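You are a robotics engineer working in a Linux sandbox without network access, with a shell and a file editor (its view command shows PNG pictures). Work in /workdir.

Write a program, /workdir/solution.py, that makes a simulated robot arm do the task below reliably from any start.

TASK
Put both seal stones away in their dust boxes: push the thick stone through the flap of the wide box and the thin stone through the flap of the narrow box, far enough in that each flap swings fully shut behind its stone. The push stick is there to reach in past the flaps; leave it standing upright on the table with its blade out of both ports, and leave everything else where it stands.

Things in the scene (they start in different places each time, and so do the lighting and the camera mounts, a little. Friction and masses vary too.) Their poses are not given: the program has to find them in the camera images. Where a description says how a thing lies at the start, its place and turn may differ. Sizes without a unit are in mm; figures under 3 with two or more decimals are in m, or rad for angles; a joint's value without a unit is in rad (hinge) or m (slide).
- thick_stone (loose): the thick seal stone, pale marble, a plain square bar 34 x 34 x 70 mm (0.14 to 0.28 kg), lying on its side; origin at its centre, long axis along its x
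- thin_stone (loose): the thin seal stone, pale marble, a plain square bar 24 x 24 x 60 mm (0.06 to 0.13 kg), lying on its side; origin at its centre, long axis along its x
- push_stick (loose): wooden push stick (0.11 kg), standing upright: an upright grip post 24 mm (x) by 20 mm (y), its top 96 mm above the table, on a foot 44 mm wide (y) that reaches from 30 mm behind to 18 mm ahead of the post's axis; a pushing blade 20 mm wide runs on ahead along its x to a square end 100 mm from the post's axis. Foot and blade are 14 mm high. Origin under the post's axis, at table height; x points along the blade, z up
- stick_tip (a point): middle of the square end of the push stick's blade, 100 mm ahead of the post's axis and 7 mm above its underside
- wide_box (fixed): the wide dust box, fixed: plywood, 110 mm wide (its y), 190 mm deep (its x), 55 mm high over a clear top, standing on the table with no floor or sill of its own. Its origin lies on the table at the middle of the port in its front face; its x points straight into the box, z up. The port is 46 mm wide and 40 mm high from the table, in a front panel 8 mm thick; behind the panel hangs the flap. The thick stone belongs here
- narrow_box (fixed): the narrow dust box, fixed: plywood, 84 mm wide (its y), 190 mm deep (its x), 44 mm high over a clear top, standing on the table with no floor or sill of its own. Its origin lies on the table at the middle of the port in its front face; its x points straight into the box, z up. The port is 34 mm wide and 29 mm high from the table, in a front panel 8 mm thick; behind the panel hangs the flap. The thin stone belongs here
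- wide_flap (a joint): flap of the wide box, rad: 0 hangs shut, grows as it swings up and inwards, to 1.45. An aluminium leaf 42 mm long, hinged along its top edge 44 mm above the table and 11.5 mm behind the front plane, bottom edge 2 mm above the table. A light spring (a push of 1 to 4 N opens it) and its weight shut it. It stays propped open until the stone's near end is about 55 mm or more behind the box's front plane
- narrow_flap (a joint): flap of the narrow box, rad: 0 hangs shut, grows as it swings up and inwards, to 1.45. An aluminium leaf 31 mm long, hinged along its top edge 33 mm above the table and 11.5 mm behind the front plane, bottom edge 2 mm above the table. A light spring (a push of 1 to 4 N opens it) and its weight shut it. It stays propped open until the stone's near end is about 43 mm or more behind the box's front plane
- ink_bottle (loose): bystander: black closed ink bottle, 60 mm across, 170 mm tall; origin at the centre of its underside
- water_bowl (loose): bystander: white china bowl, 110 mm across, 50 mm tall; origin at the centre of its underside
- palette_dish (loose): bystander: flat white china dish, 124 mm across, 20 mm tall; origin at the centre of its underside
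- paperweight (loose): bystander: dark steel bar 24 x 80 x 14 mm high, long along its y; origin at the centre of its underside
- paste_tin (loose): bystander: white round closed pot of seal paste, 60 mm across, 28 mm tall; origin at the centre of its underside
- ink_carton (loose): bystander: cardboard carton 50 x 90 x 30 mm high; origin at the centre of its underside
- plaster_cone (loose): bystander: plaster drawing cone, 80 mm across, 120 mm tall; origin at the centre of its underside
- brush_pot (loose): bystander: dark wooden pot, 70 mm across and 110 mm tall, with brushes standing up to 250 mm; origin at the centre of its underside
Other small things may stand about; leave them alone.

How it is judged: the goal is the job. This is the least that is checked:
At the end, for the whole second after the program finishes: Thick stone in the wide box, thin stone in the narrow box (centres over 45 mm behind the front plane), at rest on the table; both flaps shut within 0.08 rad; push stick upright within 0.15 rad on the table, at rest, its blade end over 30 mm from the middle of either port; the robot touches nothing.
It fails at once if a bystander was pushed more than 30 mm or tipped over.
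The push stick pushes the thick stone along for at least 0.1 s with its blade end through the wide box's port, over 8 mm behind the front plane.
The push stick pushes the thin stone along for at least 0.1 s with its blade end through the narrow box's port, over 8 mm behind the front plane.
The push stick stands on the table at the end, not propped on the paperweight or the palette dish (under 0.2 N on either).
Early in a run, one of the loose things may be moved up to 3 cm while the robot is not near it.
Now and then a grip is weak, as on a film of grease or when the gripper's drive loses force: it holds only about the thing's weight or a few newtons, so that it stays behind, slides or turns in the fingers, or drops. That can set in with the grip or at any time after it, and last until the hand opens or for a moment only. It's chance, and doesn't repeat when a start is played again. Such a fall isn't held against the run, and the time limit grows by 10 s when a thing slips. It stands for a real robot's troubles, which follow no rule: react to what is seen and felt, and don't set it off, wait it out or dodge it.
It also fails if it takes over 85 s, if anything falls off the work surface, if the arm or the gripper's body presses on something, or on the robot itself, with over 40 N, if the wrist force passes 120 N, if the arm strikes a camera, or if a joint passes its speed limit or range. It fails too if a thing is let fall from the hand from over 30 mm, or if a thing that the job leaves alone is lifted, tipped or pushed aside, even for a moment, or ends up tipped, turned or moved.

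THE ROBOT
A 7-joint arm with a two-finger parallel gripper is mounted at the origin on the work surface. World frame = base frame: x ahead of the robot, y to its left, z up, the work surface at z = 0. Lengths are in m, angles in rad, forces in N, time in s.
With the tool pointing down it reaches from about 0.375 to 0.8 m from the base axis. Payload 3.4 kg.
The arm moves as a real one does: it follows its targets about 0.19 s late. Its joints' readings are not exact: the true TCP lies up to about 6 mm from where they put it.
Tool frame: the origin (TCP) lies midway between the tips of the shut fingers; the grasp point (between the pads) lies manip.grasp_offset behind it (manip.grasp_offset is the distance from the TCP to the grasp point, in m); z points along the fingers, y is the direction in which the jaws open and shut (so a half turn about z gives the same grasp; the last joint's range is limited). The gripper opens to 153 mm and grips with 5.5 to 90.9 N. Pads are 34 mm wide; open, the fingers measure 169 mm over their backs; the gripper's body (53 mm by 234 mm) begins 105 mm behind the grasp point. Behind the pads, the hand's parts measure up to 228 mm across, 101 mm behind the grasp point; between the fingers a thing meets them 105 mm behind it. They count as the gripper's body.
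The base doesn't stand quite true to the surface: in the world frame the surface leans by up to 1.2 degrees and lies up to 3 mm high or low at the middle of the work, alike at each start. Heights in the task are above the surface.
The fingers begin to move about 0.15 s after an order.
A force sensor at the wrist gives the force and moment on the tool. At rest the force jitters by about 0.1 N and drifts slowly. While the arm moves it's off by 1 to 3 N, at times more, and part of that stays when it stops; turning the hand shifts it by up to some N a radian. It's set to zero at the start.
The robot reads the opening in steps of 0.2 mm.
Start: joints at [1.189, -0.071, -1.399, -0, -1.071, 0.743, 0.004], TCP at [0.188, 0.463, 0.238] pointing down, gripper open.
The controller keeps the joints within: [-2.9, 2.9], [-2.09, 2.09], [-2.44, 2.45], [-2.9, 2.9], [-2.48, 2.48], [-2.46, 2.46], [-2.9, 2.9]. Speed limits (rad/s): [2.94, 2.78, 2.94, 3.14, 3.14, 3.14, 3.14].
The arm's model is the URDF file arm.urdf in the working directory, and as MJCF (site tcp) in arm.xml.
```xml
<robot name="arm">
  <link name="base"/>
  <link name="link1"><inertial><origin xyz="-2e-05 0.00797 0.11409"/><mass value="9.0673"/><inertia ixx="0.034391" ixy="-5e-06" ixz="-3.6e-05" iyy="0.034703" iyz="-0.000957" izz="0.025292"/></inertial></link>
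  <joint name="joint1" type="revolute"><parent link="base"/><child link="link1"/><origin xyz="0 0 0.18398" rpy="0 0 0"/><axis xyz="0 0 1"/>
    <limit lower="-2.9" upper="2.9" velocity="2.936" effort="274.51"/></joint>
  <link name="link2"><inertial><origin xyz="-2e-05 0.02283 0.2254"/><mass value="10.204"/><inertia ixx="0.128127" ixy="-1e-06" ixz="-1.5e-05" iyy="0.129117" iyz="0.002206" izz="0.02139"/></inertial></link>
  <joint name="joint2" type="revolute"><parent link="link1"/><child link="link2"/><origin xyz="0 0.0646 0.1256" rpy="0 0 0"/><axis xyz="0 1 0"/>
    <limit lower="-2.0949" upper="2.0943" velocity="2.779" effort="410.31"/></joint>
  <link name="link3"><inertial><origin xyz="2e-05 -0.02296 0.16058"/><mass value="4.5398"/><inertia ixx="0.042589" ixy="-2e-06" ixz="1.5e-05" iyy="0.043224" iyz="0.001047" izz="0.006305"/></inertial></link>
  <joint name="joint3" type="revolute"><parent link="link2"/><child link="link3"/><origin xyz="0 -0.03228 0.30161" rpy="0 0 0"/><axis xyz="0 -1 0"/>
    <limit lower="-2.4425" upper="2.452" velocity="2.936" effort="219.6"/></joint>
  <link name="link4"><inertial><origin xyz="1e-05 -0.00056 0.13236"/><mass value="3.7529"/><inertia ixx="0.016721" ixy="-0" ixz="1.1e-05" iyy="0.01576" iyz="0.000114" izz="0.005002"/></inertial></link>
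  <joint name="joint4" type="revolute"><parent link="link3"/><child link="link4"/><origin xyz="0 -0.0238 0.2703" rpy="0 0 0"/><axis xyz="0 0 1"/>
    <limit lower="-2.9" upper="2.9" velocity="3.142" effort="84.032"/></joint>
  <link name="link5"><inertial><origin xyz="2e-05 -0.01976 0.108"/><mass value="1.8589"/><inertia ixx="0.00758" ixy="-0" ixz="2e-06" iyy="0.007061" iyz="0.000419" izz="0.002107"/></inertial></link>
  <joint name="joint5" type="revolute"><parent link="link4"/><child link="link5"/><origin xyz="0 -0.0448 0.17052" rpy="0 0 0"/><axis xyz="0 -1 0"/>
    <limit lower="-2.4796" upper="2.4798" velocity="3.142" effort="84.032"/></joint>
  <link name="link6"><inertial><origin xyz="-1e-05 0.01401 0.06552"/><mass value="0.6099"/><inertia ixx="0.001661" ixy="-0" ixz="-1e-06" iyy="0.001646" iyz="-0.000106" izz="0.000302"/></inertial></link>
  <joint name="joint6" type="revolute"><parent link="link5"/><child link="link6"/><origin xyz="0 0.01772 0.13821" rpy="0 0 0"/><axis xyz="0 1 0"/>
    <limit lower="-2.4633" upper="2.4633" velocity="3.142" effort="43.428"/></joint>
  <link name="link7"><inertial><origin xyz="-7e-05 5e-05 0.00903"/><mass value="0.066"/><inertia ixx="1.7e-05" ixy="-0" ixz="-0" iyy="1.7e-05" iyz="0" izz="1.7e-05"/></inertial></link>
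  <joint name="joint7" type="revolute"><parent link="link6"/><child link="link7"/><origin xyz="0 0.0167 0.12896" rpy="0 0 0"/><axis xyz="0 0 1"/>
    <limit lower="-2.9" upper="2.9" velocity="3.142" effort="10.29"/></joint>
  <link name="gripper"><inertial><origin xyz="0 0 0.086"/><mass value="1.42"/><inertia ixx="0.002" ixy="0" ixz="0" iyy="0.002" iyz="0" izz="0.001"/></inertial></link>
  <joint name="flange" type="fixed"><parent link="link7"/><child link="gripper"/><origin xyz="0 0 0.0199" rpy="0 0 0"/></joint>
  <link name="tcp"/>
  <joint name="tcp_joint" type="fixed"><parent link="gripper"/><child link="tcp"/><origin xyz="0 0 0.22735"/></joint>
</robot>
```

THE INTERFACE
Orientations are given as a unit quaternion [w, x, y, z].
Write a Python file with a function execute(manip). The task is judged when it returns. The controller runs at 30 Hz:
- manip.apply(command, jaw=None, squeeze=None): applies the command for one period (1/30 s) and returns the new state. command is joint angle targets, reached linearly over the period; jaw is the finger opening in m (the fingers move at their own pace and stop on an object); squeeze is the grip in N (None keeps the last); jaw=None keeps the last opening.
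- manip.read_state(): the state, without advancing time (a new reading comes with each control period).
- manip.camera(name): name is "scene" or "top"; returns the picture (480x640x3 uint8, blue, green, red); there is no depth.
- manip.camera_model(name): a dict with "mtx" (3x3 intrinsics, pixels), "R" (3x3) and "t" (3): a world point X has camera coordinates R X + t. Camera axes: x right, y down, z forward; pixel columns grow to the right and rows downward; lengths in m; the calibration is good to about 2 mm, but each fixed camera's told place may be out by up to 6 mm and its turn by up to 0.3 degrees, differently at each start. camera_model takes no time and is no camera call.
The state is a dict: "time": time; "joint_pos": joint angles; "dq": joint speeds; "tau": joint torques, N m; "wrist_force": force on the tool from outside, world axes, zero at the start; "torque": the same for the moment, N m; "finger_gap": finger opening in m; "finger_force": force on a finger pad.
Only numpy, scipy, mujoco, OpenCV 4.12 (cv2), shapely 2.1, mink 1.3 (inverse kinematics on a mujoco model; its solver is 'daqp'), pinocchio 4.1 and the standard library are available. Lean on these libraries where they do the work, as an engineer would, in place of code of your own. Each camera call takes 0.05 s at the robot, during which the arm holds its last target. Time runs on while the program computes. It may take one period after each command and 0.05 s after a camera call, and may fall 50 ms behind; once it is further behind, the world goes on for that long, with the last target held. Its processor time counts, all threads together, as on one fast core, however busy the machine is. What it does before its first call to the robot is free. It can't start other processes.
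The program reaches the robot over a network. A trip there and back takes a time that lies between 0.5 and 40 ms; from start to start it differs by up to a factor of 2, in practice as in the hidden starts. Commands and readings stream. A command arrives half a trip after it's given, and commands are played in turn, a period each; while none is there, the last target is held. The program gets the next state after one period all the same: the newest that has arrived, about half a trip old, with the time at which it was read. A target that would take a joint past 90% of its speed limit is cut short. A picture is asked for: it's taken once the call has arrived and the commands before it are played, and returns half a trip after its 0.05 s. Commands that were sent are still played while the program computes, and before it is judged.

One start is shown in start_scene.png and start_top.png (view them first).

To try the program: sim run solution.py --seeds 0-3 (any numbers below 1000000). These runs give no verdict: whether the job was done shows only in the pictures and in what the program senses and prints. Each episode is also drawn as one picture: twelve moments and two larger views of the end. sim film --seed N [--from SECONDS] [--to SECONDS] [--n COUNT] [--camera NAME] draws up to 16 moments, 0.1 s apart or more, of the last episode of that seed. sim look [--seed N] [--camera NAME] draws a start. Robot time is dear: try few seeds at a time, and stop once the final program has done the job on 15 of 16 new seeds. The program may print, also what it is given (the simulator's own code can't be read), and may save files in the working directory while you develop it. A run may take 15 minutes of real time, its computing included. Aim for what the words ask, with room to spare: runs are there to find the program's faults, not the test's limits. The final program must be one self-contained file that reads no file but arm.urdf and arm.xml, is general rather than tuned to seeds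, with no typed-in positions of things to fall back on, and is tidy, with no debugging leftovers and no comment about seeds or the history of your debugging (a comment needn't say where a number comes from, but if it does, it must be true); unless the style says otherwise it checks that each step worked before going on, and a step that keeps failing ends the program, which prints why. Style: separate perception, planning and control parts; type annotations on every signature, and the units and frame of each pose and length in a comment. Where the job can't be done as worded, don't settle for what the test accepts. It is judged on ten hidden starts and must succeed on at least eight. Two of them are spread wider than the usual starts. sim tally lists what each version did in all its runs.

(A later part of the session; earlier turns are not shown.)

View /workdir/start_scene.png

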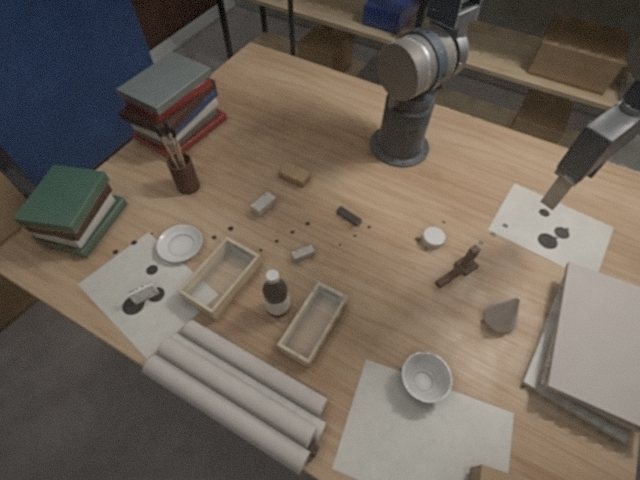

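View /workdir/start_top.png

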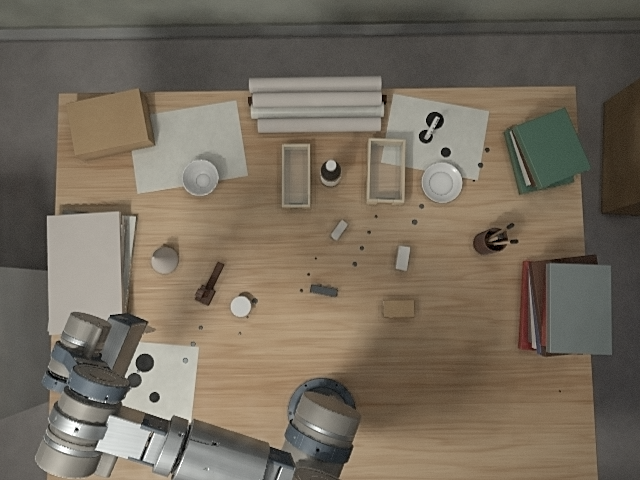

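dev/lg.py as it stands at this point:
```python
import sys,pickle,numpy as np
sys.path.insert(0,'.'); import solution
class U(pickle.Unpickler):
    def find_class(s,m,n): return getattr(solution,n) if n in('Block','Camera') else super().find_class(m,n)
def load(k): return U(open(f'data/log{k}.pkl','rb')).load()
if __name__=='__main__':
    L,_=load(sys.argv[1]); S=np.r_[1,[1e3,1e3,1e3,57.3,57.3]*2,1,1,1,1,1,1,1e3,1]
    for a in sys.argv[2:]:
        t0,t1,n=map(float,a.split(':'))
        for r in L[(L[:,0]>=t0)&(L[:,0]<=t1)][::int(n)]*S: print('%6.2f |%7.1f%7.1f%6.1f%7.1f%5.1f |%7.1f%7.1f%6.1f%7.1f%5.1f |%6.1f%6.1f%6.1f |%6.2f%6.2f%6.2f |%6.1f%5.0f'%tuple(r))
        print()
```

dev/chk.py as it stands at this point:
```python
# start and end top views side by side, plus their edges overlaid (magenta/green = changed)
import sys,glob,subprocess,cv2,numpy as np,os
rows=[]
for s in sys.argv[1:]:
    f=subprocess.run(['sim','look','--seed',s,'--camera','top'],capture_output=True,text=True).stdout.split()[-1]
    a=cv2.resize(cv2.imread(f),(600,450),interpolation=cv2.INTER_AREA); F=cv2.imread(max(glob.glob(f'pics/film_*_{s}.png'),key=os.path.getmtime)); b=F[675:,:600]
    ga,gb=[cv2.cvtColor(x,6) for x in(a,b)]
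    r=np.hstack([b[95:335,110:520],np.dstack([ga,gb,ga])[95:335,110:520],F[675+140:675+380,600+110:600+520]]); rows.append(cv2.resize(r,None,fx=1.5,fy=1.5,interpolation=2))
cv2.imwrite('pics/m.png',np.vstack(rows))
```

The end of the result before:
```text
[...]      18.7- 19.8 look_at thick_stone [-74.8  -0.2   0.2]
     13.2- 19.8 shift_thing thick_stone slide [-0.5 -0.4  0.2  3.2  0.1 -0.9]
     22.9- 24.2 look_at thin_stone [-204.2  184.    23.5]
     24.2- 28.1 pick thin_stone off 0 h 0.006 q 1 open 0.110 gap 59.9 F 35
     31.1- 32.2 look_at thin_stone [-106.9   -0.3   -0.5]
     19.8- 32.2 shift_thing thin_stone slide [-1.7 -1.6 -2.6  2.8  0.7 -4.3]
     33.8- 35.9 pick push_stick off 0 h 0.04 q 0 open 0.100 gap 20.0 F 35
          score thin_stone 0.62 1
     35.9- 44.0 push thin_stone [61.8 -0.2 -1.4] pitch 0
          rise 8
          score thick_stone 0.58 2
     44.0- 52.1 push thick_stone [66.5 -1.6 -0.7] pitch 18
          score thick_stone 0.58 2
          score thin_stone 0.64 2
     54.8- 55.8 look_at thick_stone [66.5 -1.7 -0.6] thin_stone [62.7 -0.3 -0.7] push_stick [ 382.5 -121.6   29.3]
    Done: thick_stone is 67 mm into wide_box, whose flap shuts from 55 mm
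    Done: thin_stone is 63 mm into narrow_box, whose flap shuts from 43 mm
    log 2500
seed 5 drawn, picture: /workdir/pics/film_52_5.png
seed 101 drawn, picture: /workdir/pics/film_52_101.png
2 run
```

```bash
cd /workdir; python - <<'E'
import sys,glob; sys.path.insert(0,'dev')
from lg import *
for f in glob.glob('data/log*'):
    L,_=load(f[8:12]); F=L[:,18]
    for i in np.where((F[:-4]>30)&(F[1:-3]<30)&(F[1:-3]>0)&(F[4:]>0))[0]: print(f[8:12],'%.1f'%L[i,0],F[i:i+36:2].round().astype(int))
E
sim run solution.py --seeds 104-107; python dev/chk.py 104 105 106 107
```

View /workdir/pics/m.png

```text
9387 34.0 [35 20 18 18 18 18 18 18 18 18 18 18 18 18 18 18 18 18]
3691 15.0 [35 19 17 17 17 17 17 17 17 17 17 17 17 17 17 17 17 17]
4707 37.2 [35  5  5  5  5  5  5  6  5  5  6  6  6  6  5  5  5  5]
2002 29.3 [35 12 10  9  9  9  9  9  9 35 35 35 35 35 35 35 35 35]
7762 28.9 [35  9  5  5  0  0  0  0  0  0  0  0  0  0  0  0  0  0]
7762 40.0 [35  5  5  5  6  5  6  6  6  5 35 35  0  0  0  0  0  0]
7762 45.0 [35 11  9  9  9  9  9  9  9  9  9  9  0  0  0  0  0  0]
7762 51.4 [35  5  6  6  6  6  6  5  6  5  5  5 35 35  0  0  0  0]
6585 6.5 [35 20 19 19 19 19 19 19 19 19 19 19 19 19 19 19 19 19]
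6585 13.2 [35  8  6  6  6  6  6  6  6  6  6  6  6  6  6  6  6  6]
6585 49.5 [35 18 17 17 17 17 17 17 17 17 17 17 17 17  0  0  0  0]
seed 104: ran (54.14 s, 2.52 s of it while the program computed)
  peaks (forces smoothed over 0.04 s; joint_speed as a share of its limit): {'wrist_N': 22.84, 'joint_speed': 0.61}
  printed:
    Done: thick_stone is 69 mm into wide_box, whose flap shuts from 55 mm
    Done: thin_stone is 62 mm into narrow_box, whose flap shuts from 43 mm
seed 105: ran (46.35 s, 1.52 s of it while the program computed)
  peaks (forces smoothed over 0.04 s; joint_speed as a share of its limit): {'wrist_N': 21.28, 'joint_speed': 0.57}
  printed:
    Done: thick_stone is 69 mm into wide_box, whose flap shuts from 55 mm
    Done: thin_stone is 64 mm into narrow_box, whose flap shuts from 43 mm
seed 106: ran (74.28 s, 2.29 s of it while the program computed)
  peaks (forces smoothed over 0.04 s; joint_speed as a share of its limit): {'wrist_N': 24.82, 'joint_speed': 0.7}
  printed:
    Done: thick_stone is 71 mm into wide_box, whose flap shuts from 55 mm
    Done: thin_stone is 65 mm into narrow_box, whose flap shuts from 43 mm
seed 107: ran (63.38 s, 2.46 s of it while the program computed)
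  peaks (forces smoothed over 0.04 s; joint_speed as a share of its limit): {'wrist_N': 24.81, 'joint_speed': 0.52}
  printed:
    37.6 s: the grip on push_stick fell to 3 N
    Done: thick_stone is 69 mm into wide_box, whose flap shuts from 55 mm
    Done: thin_stone is 61 mm into narrow_box, whose flap shuts from 43 mm
seed 104 drawn, picture: /workdir/pics/film_56_104.png
seed 105 drawn, picture: /workdir/pics/film_56_105.png
seed 106 drawn, picture: /workdir/pics/film_56_106.png
seed 107 drawn, picture: /workdir/pics/film_56_107.png
4 run
```

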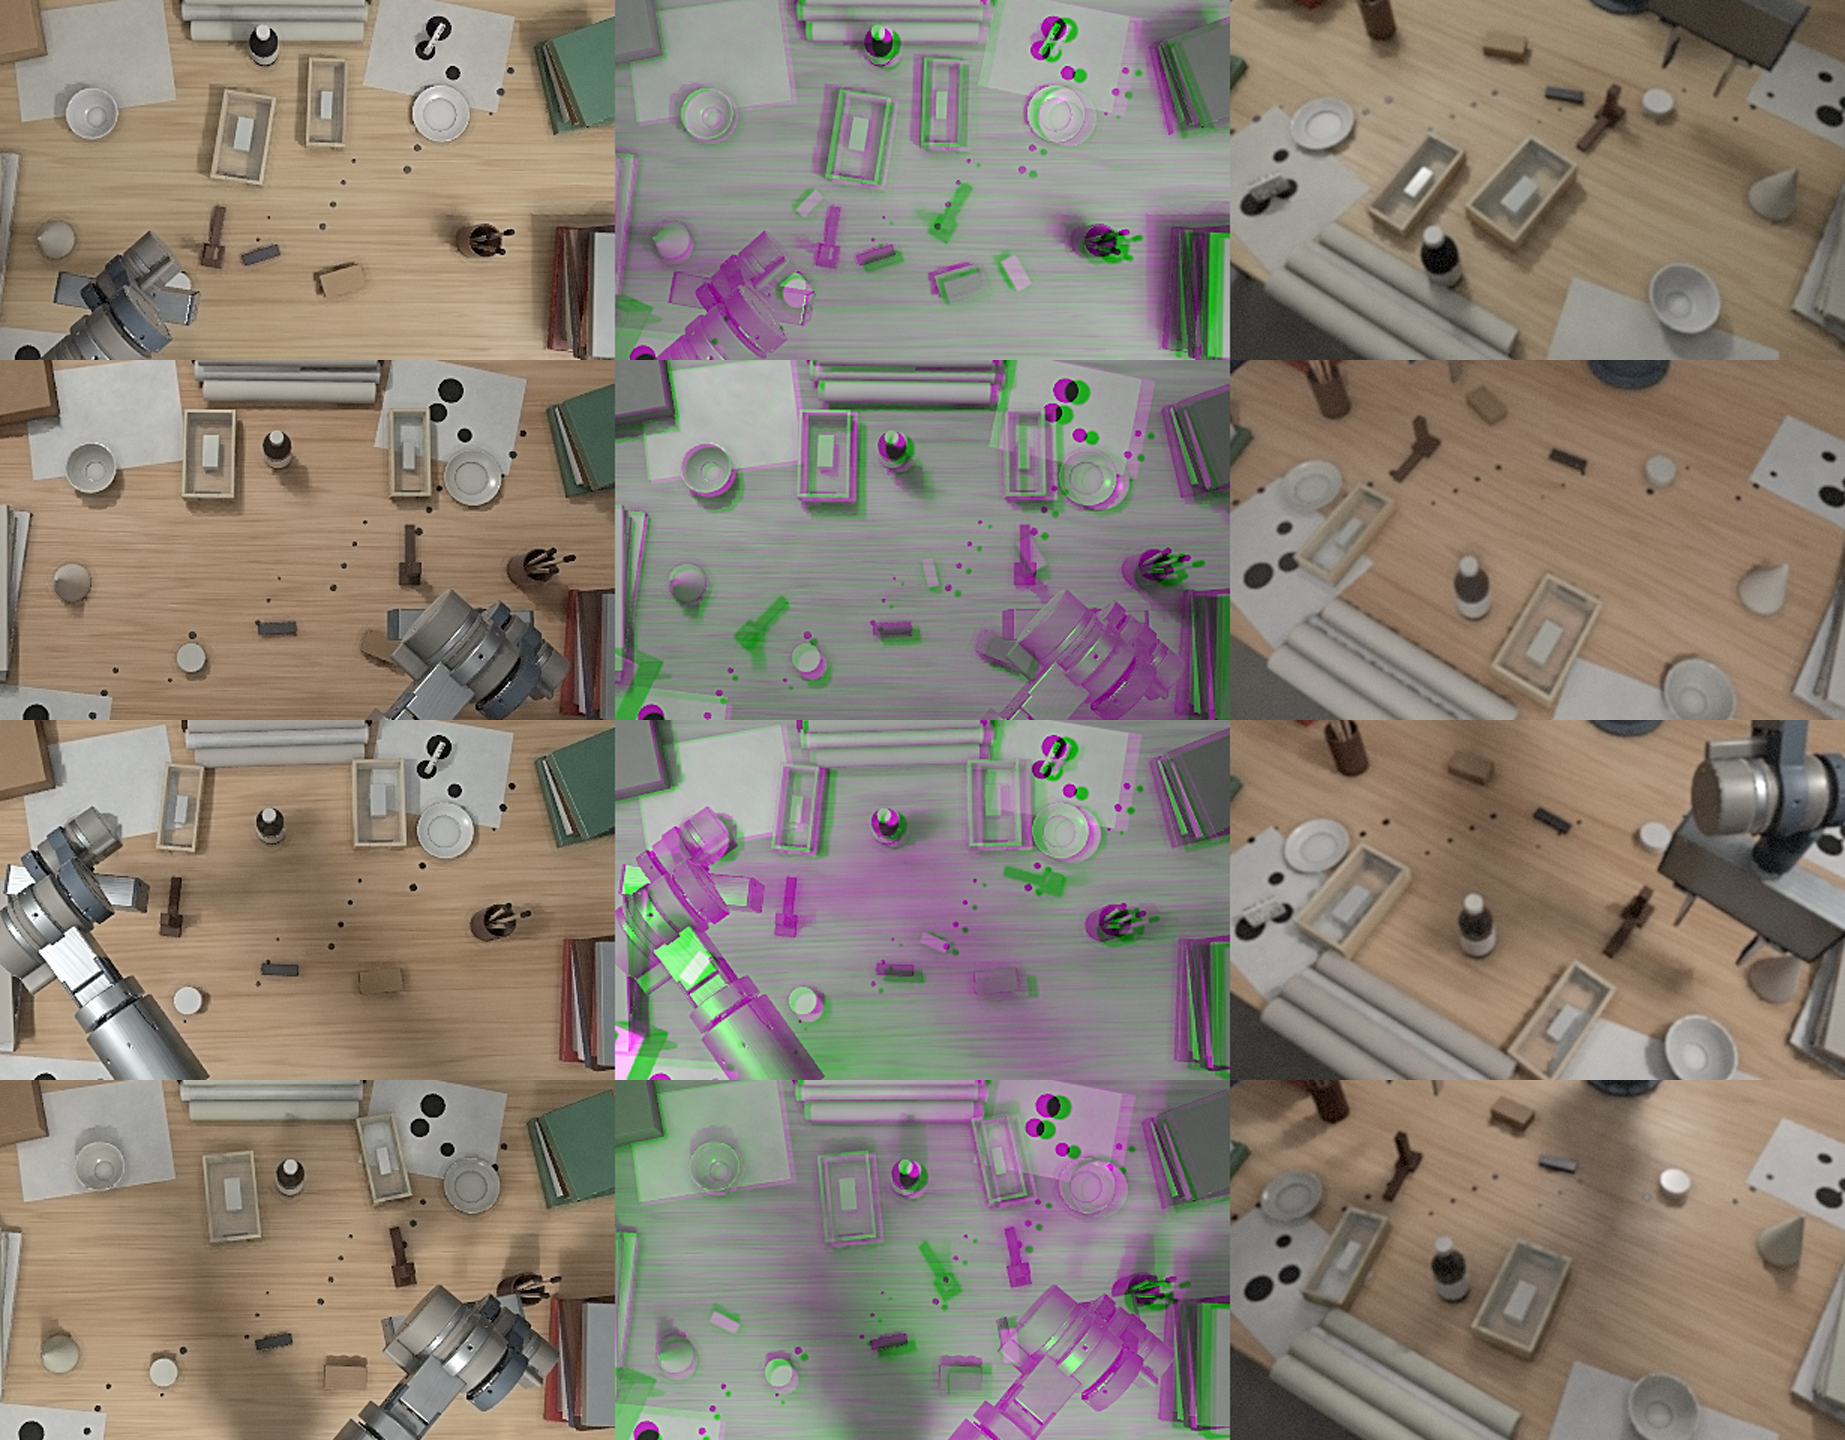

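```bash
cd /workdir; python - <<'E'
t=open('dev/chk.py').read()
t=t.replace("    r=np.hstack","""    S=cv2.SIFT_create(contrastThreshold=.015); (ka,da),(kb,db)=S.detectAndCompute(ga,None),S.detectAndCompute(gb,None); m=cv2.BFMatcher(crossCheck=True).match(da,db)
    H=cv2.estimateAffine2D(np.float32([ka[x.queryIdx].pt for x in m]),np.float32([kb[x.trainIdx].pt for x in m]),ransacReprojThreshold=1)[0]; ga=cv2.warpAffine(ga,H,(600,450)); ga=np.clip(ga*np.median(gb[95:335,110:520]/(ga[95:335,110:520]+.1)),0,255).astype('u1')
    r=np.hstack""")
open('dev/chk.py','w').write(t)
E
python dev/chk.py 104 105 106 107; cp pics/m.png pics/m0.png; sim run solution.py --seeds 108-111; python dev/chk.py 108 109 110 111
```

View /workdir/pics/m0.png

View /workdir/pics/m.png

```text
seed 108: ran (61.79 s, 1.96 s of it while the program computed)
  peaks (forces smoothed over 0.04 s; joint_speed as a share of its limit): {'wrist_N': 20.6, 'joint_speed': 0.69}
  printed:
    Done: thick_stone is 71 mm into wide_box, whose flap shuts from 55 mm
    Done: thin_stone is 63 mm into narrow_box, whose flap shuts from 43 mm
seed 109: ran (61.89 s, 1.76 s of it while the program computed)
  peaks (forces smoothed over 0.04 s; joint_speed as a share of its limit): {'wrist_N': 22.16, 'joint_speed': 0.7}
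  printed:
    Done: thick_stone is 70 mm into wide_box, whose flap shuts from 55 mm
    Done: thin_stone is 66 mm into narrow_box, whose flap shuts from 43 mm
seed 110: ran (71.34 s, 2.33 s of it while the program computed)
  peaks (forces smoothed over 0.04 s; joint_speed as a share of its limit): {'wrist_N': 24.24, 'joint_speed': 0.67}
  printed:
    20.1 s: the grip on push_stick fell to 3 N
    44.0 s: the grip on push_stick fell to 20 N
    Done: thick_stone is 70 mm into wide_box, whose flap shuts from 55 mm
    Done: thin_stone is 65 mm into narrow_box, whose flap shuts from 43 mm
seed 111: ran (83.78 s, 2.87 s of it while the program computed)
  peaks (forces smoothed over 0.04 s; joint_speed as a share of its limit): {'wrist_N': 26.32, 'joint_speed': 0.69}
  printed:
    47.4 s: thin_stone is not past its flap
    Done: thick_stone is 69 mm into wide_box, whose flap shuts from 55 mm
    Done: thin_stone is 61 mm into narrow_box, whose flap shuts from 43 mm
seed 108 drawn, picture: /workdir/pics/film_60_108.png
seed 109 drawn, picture: /workdir/pics/film_60_109.png
seed 110 drawn, picture: /workdir/pics/film_60_110.png
seed 111 drawn, picture: /workdir/pics/film_60_111.png
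4 run
```

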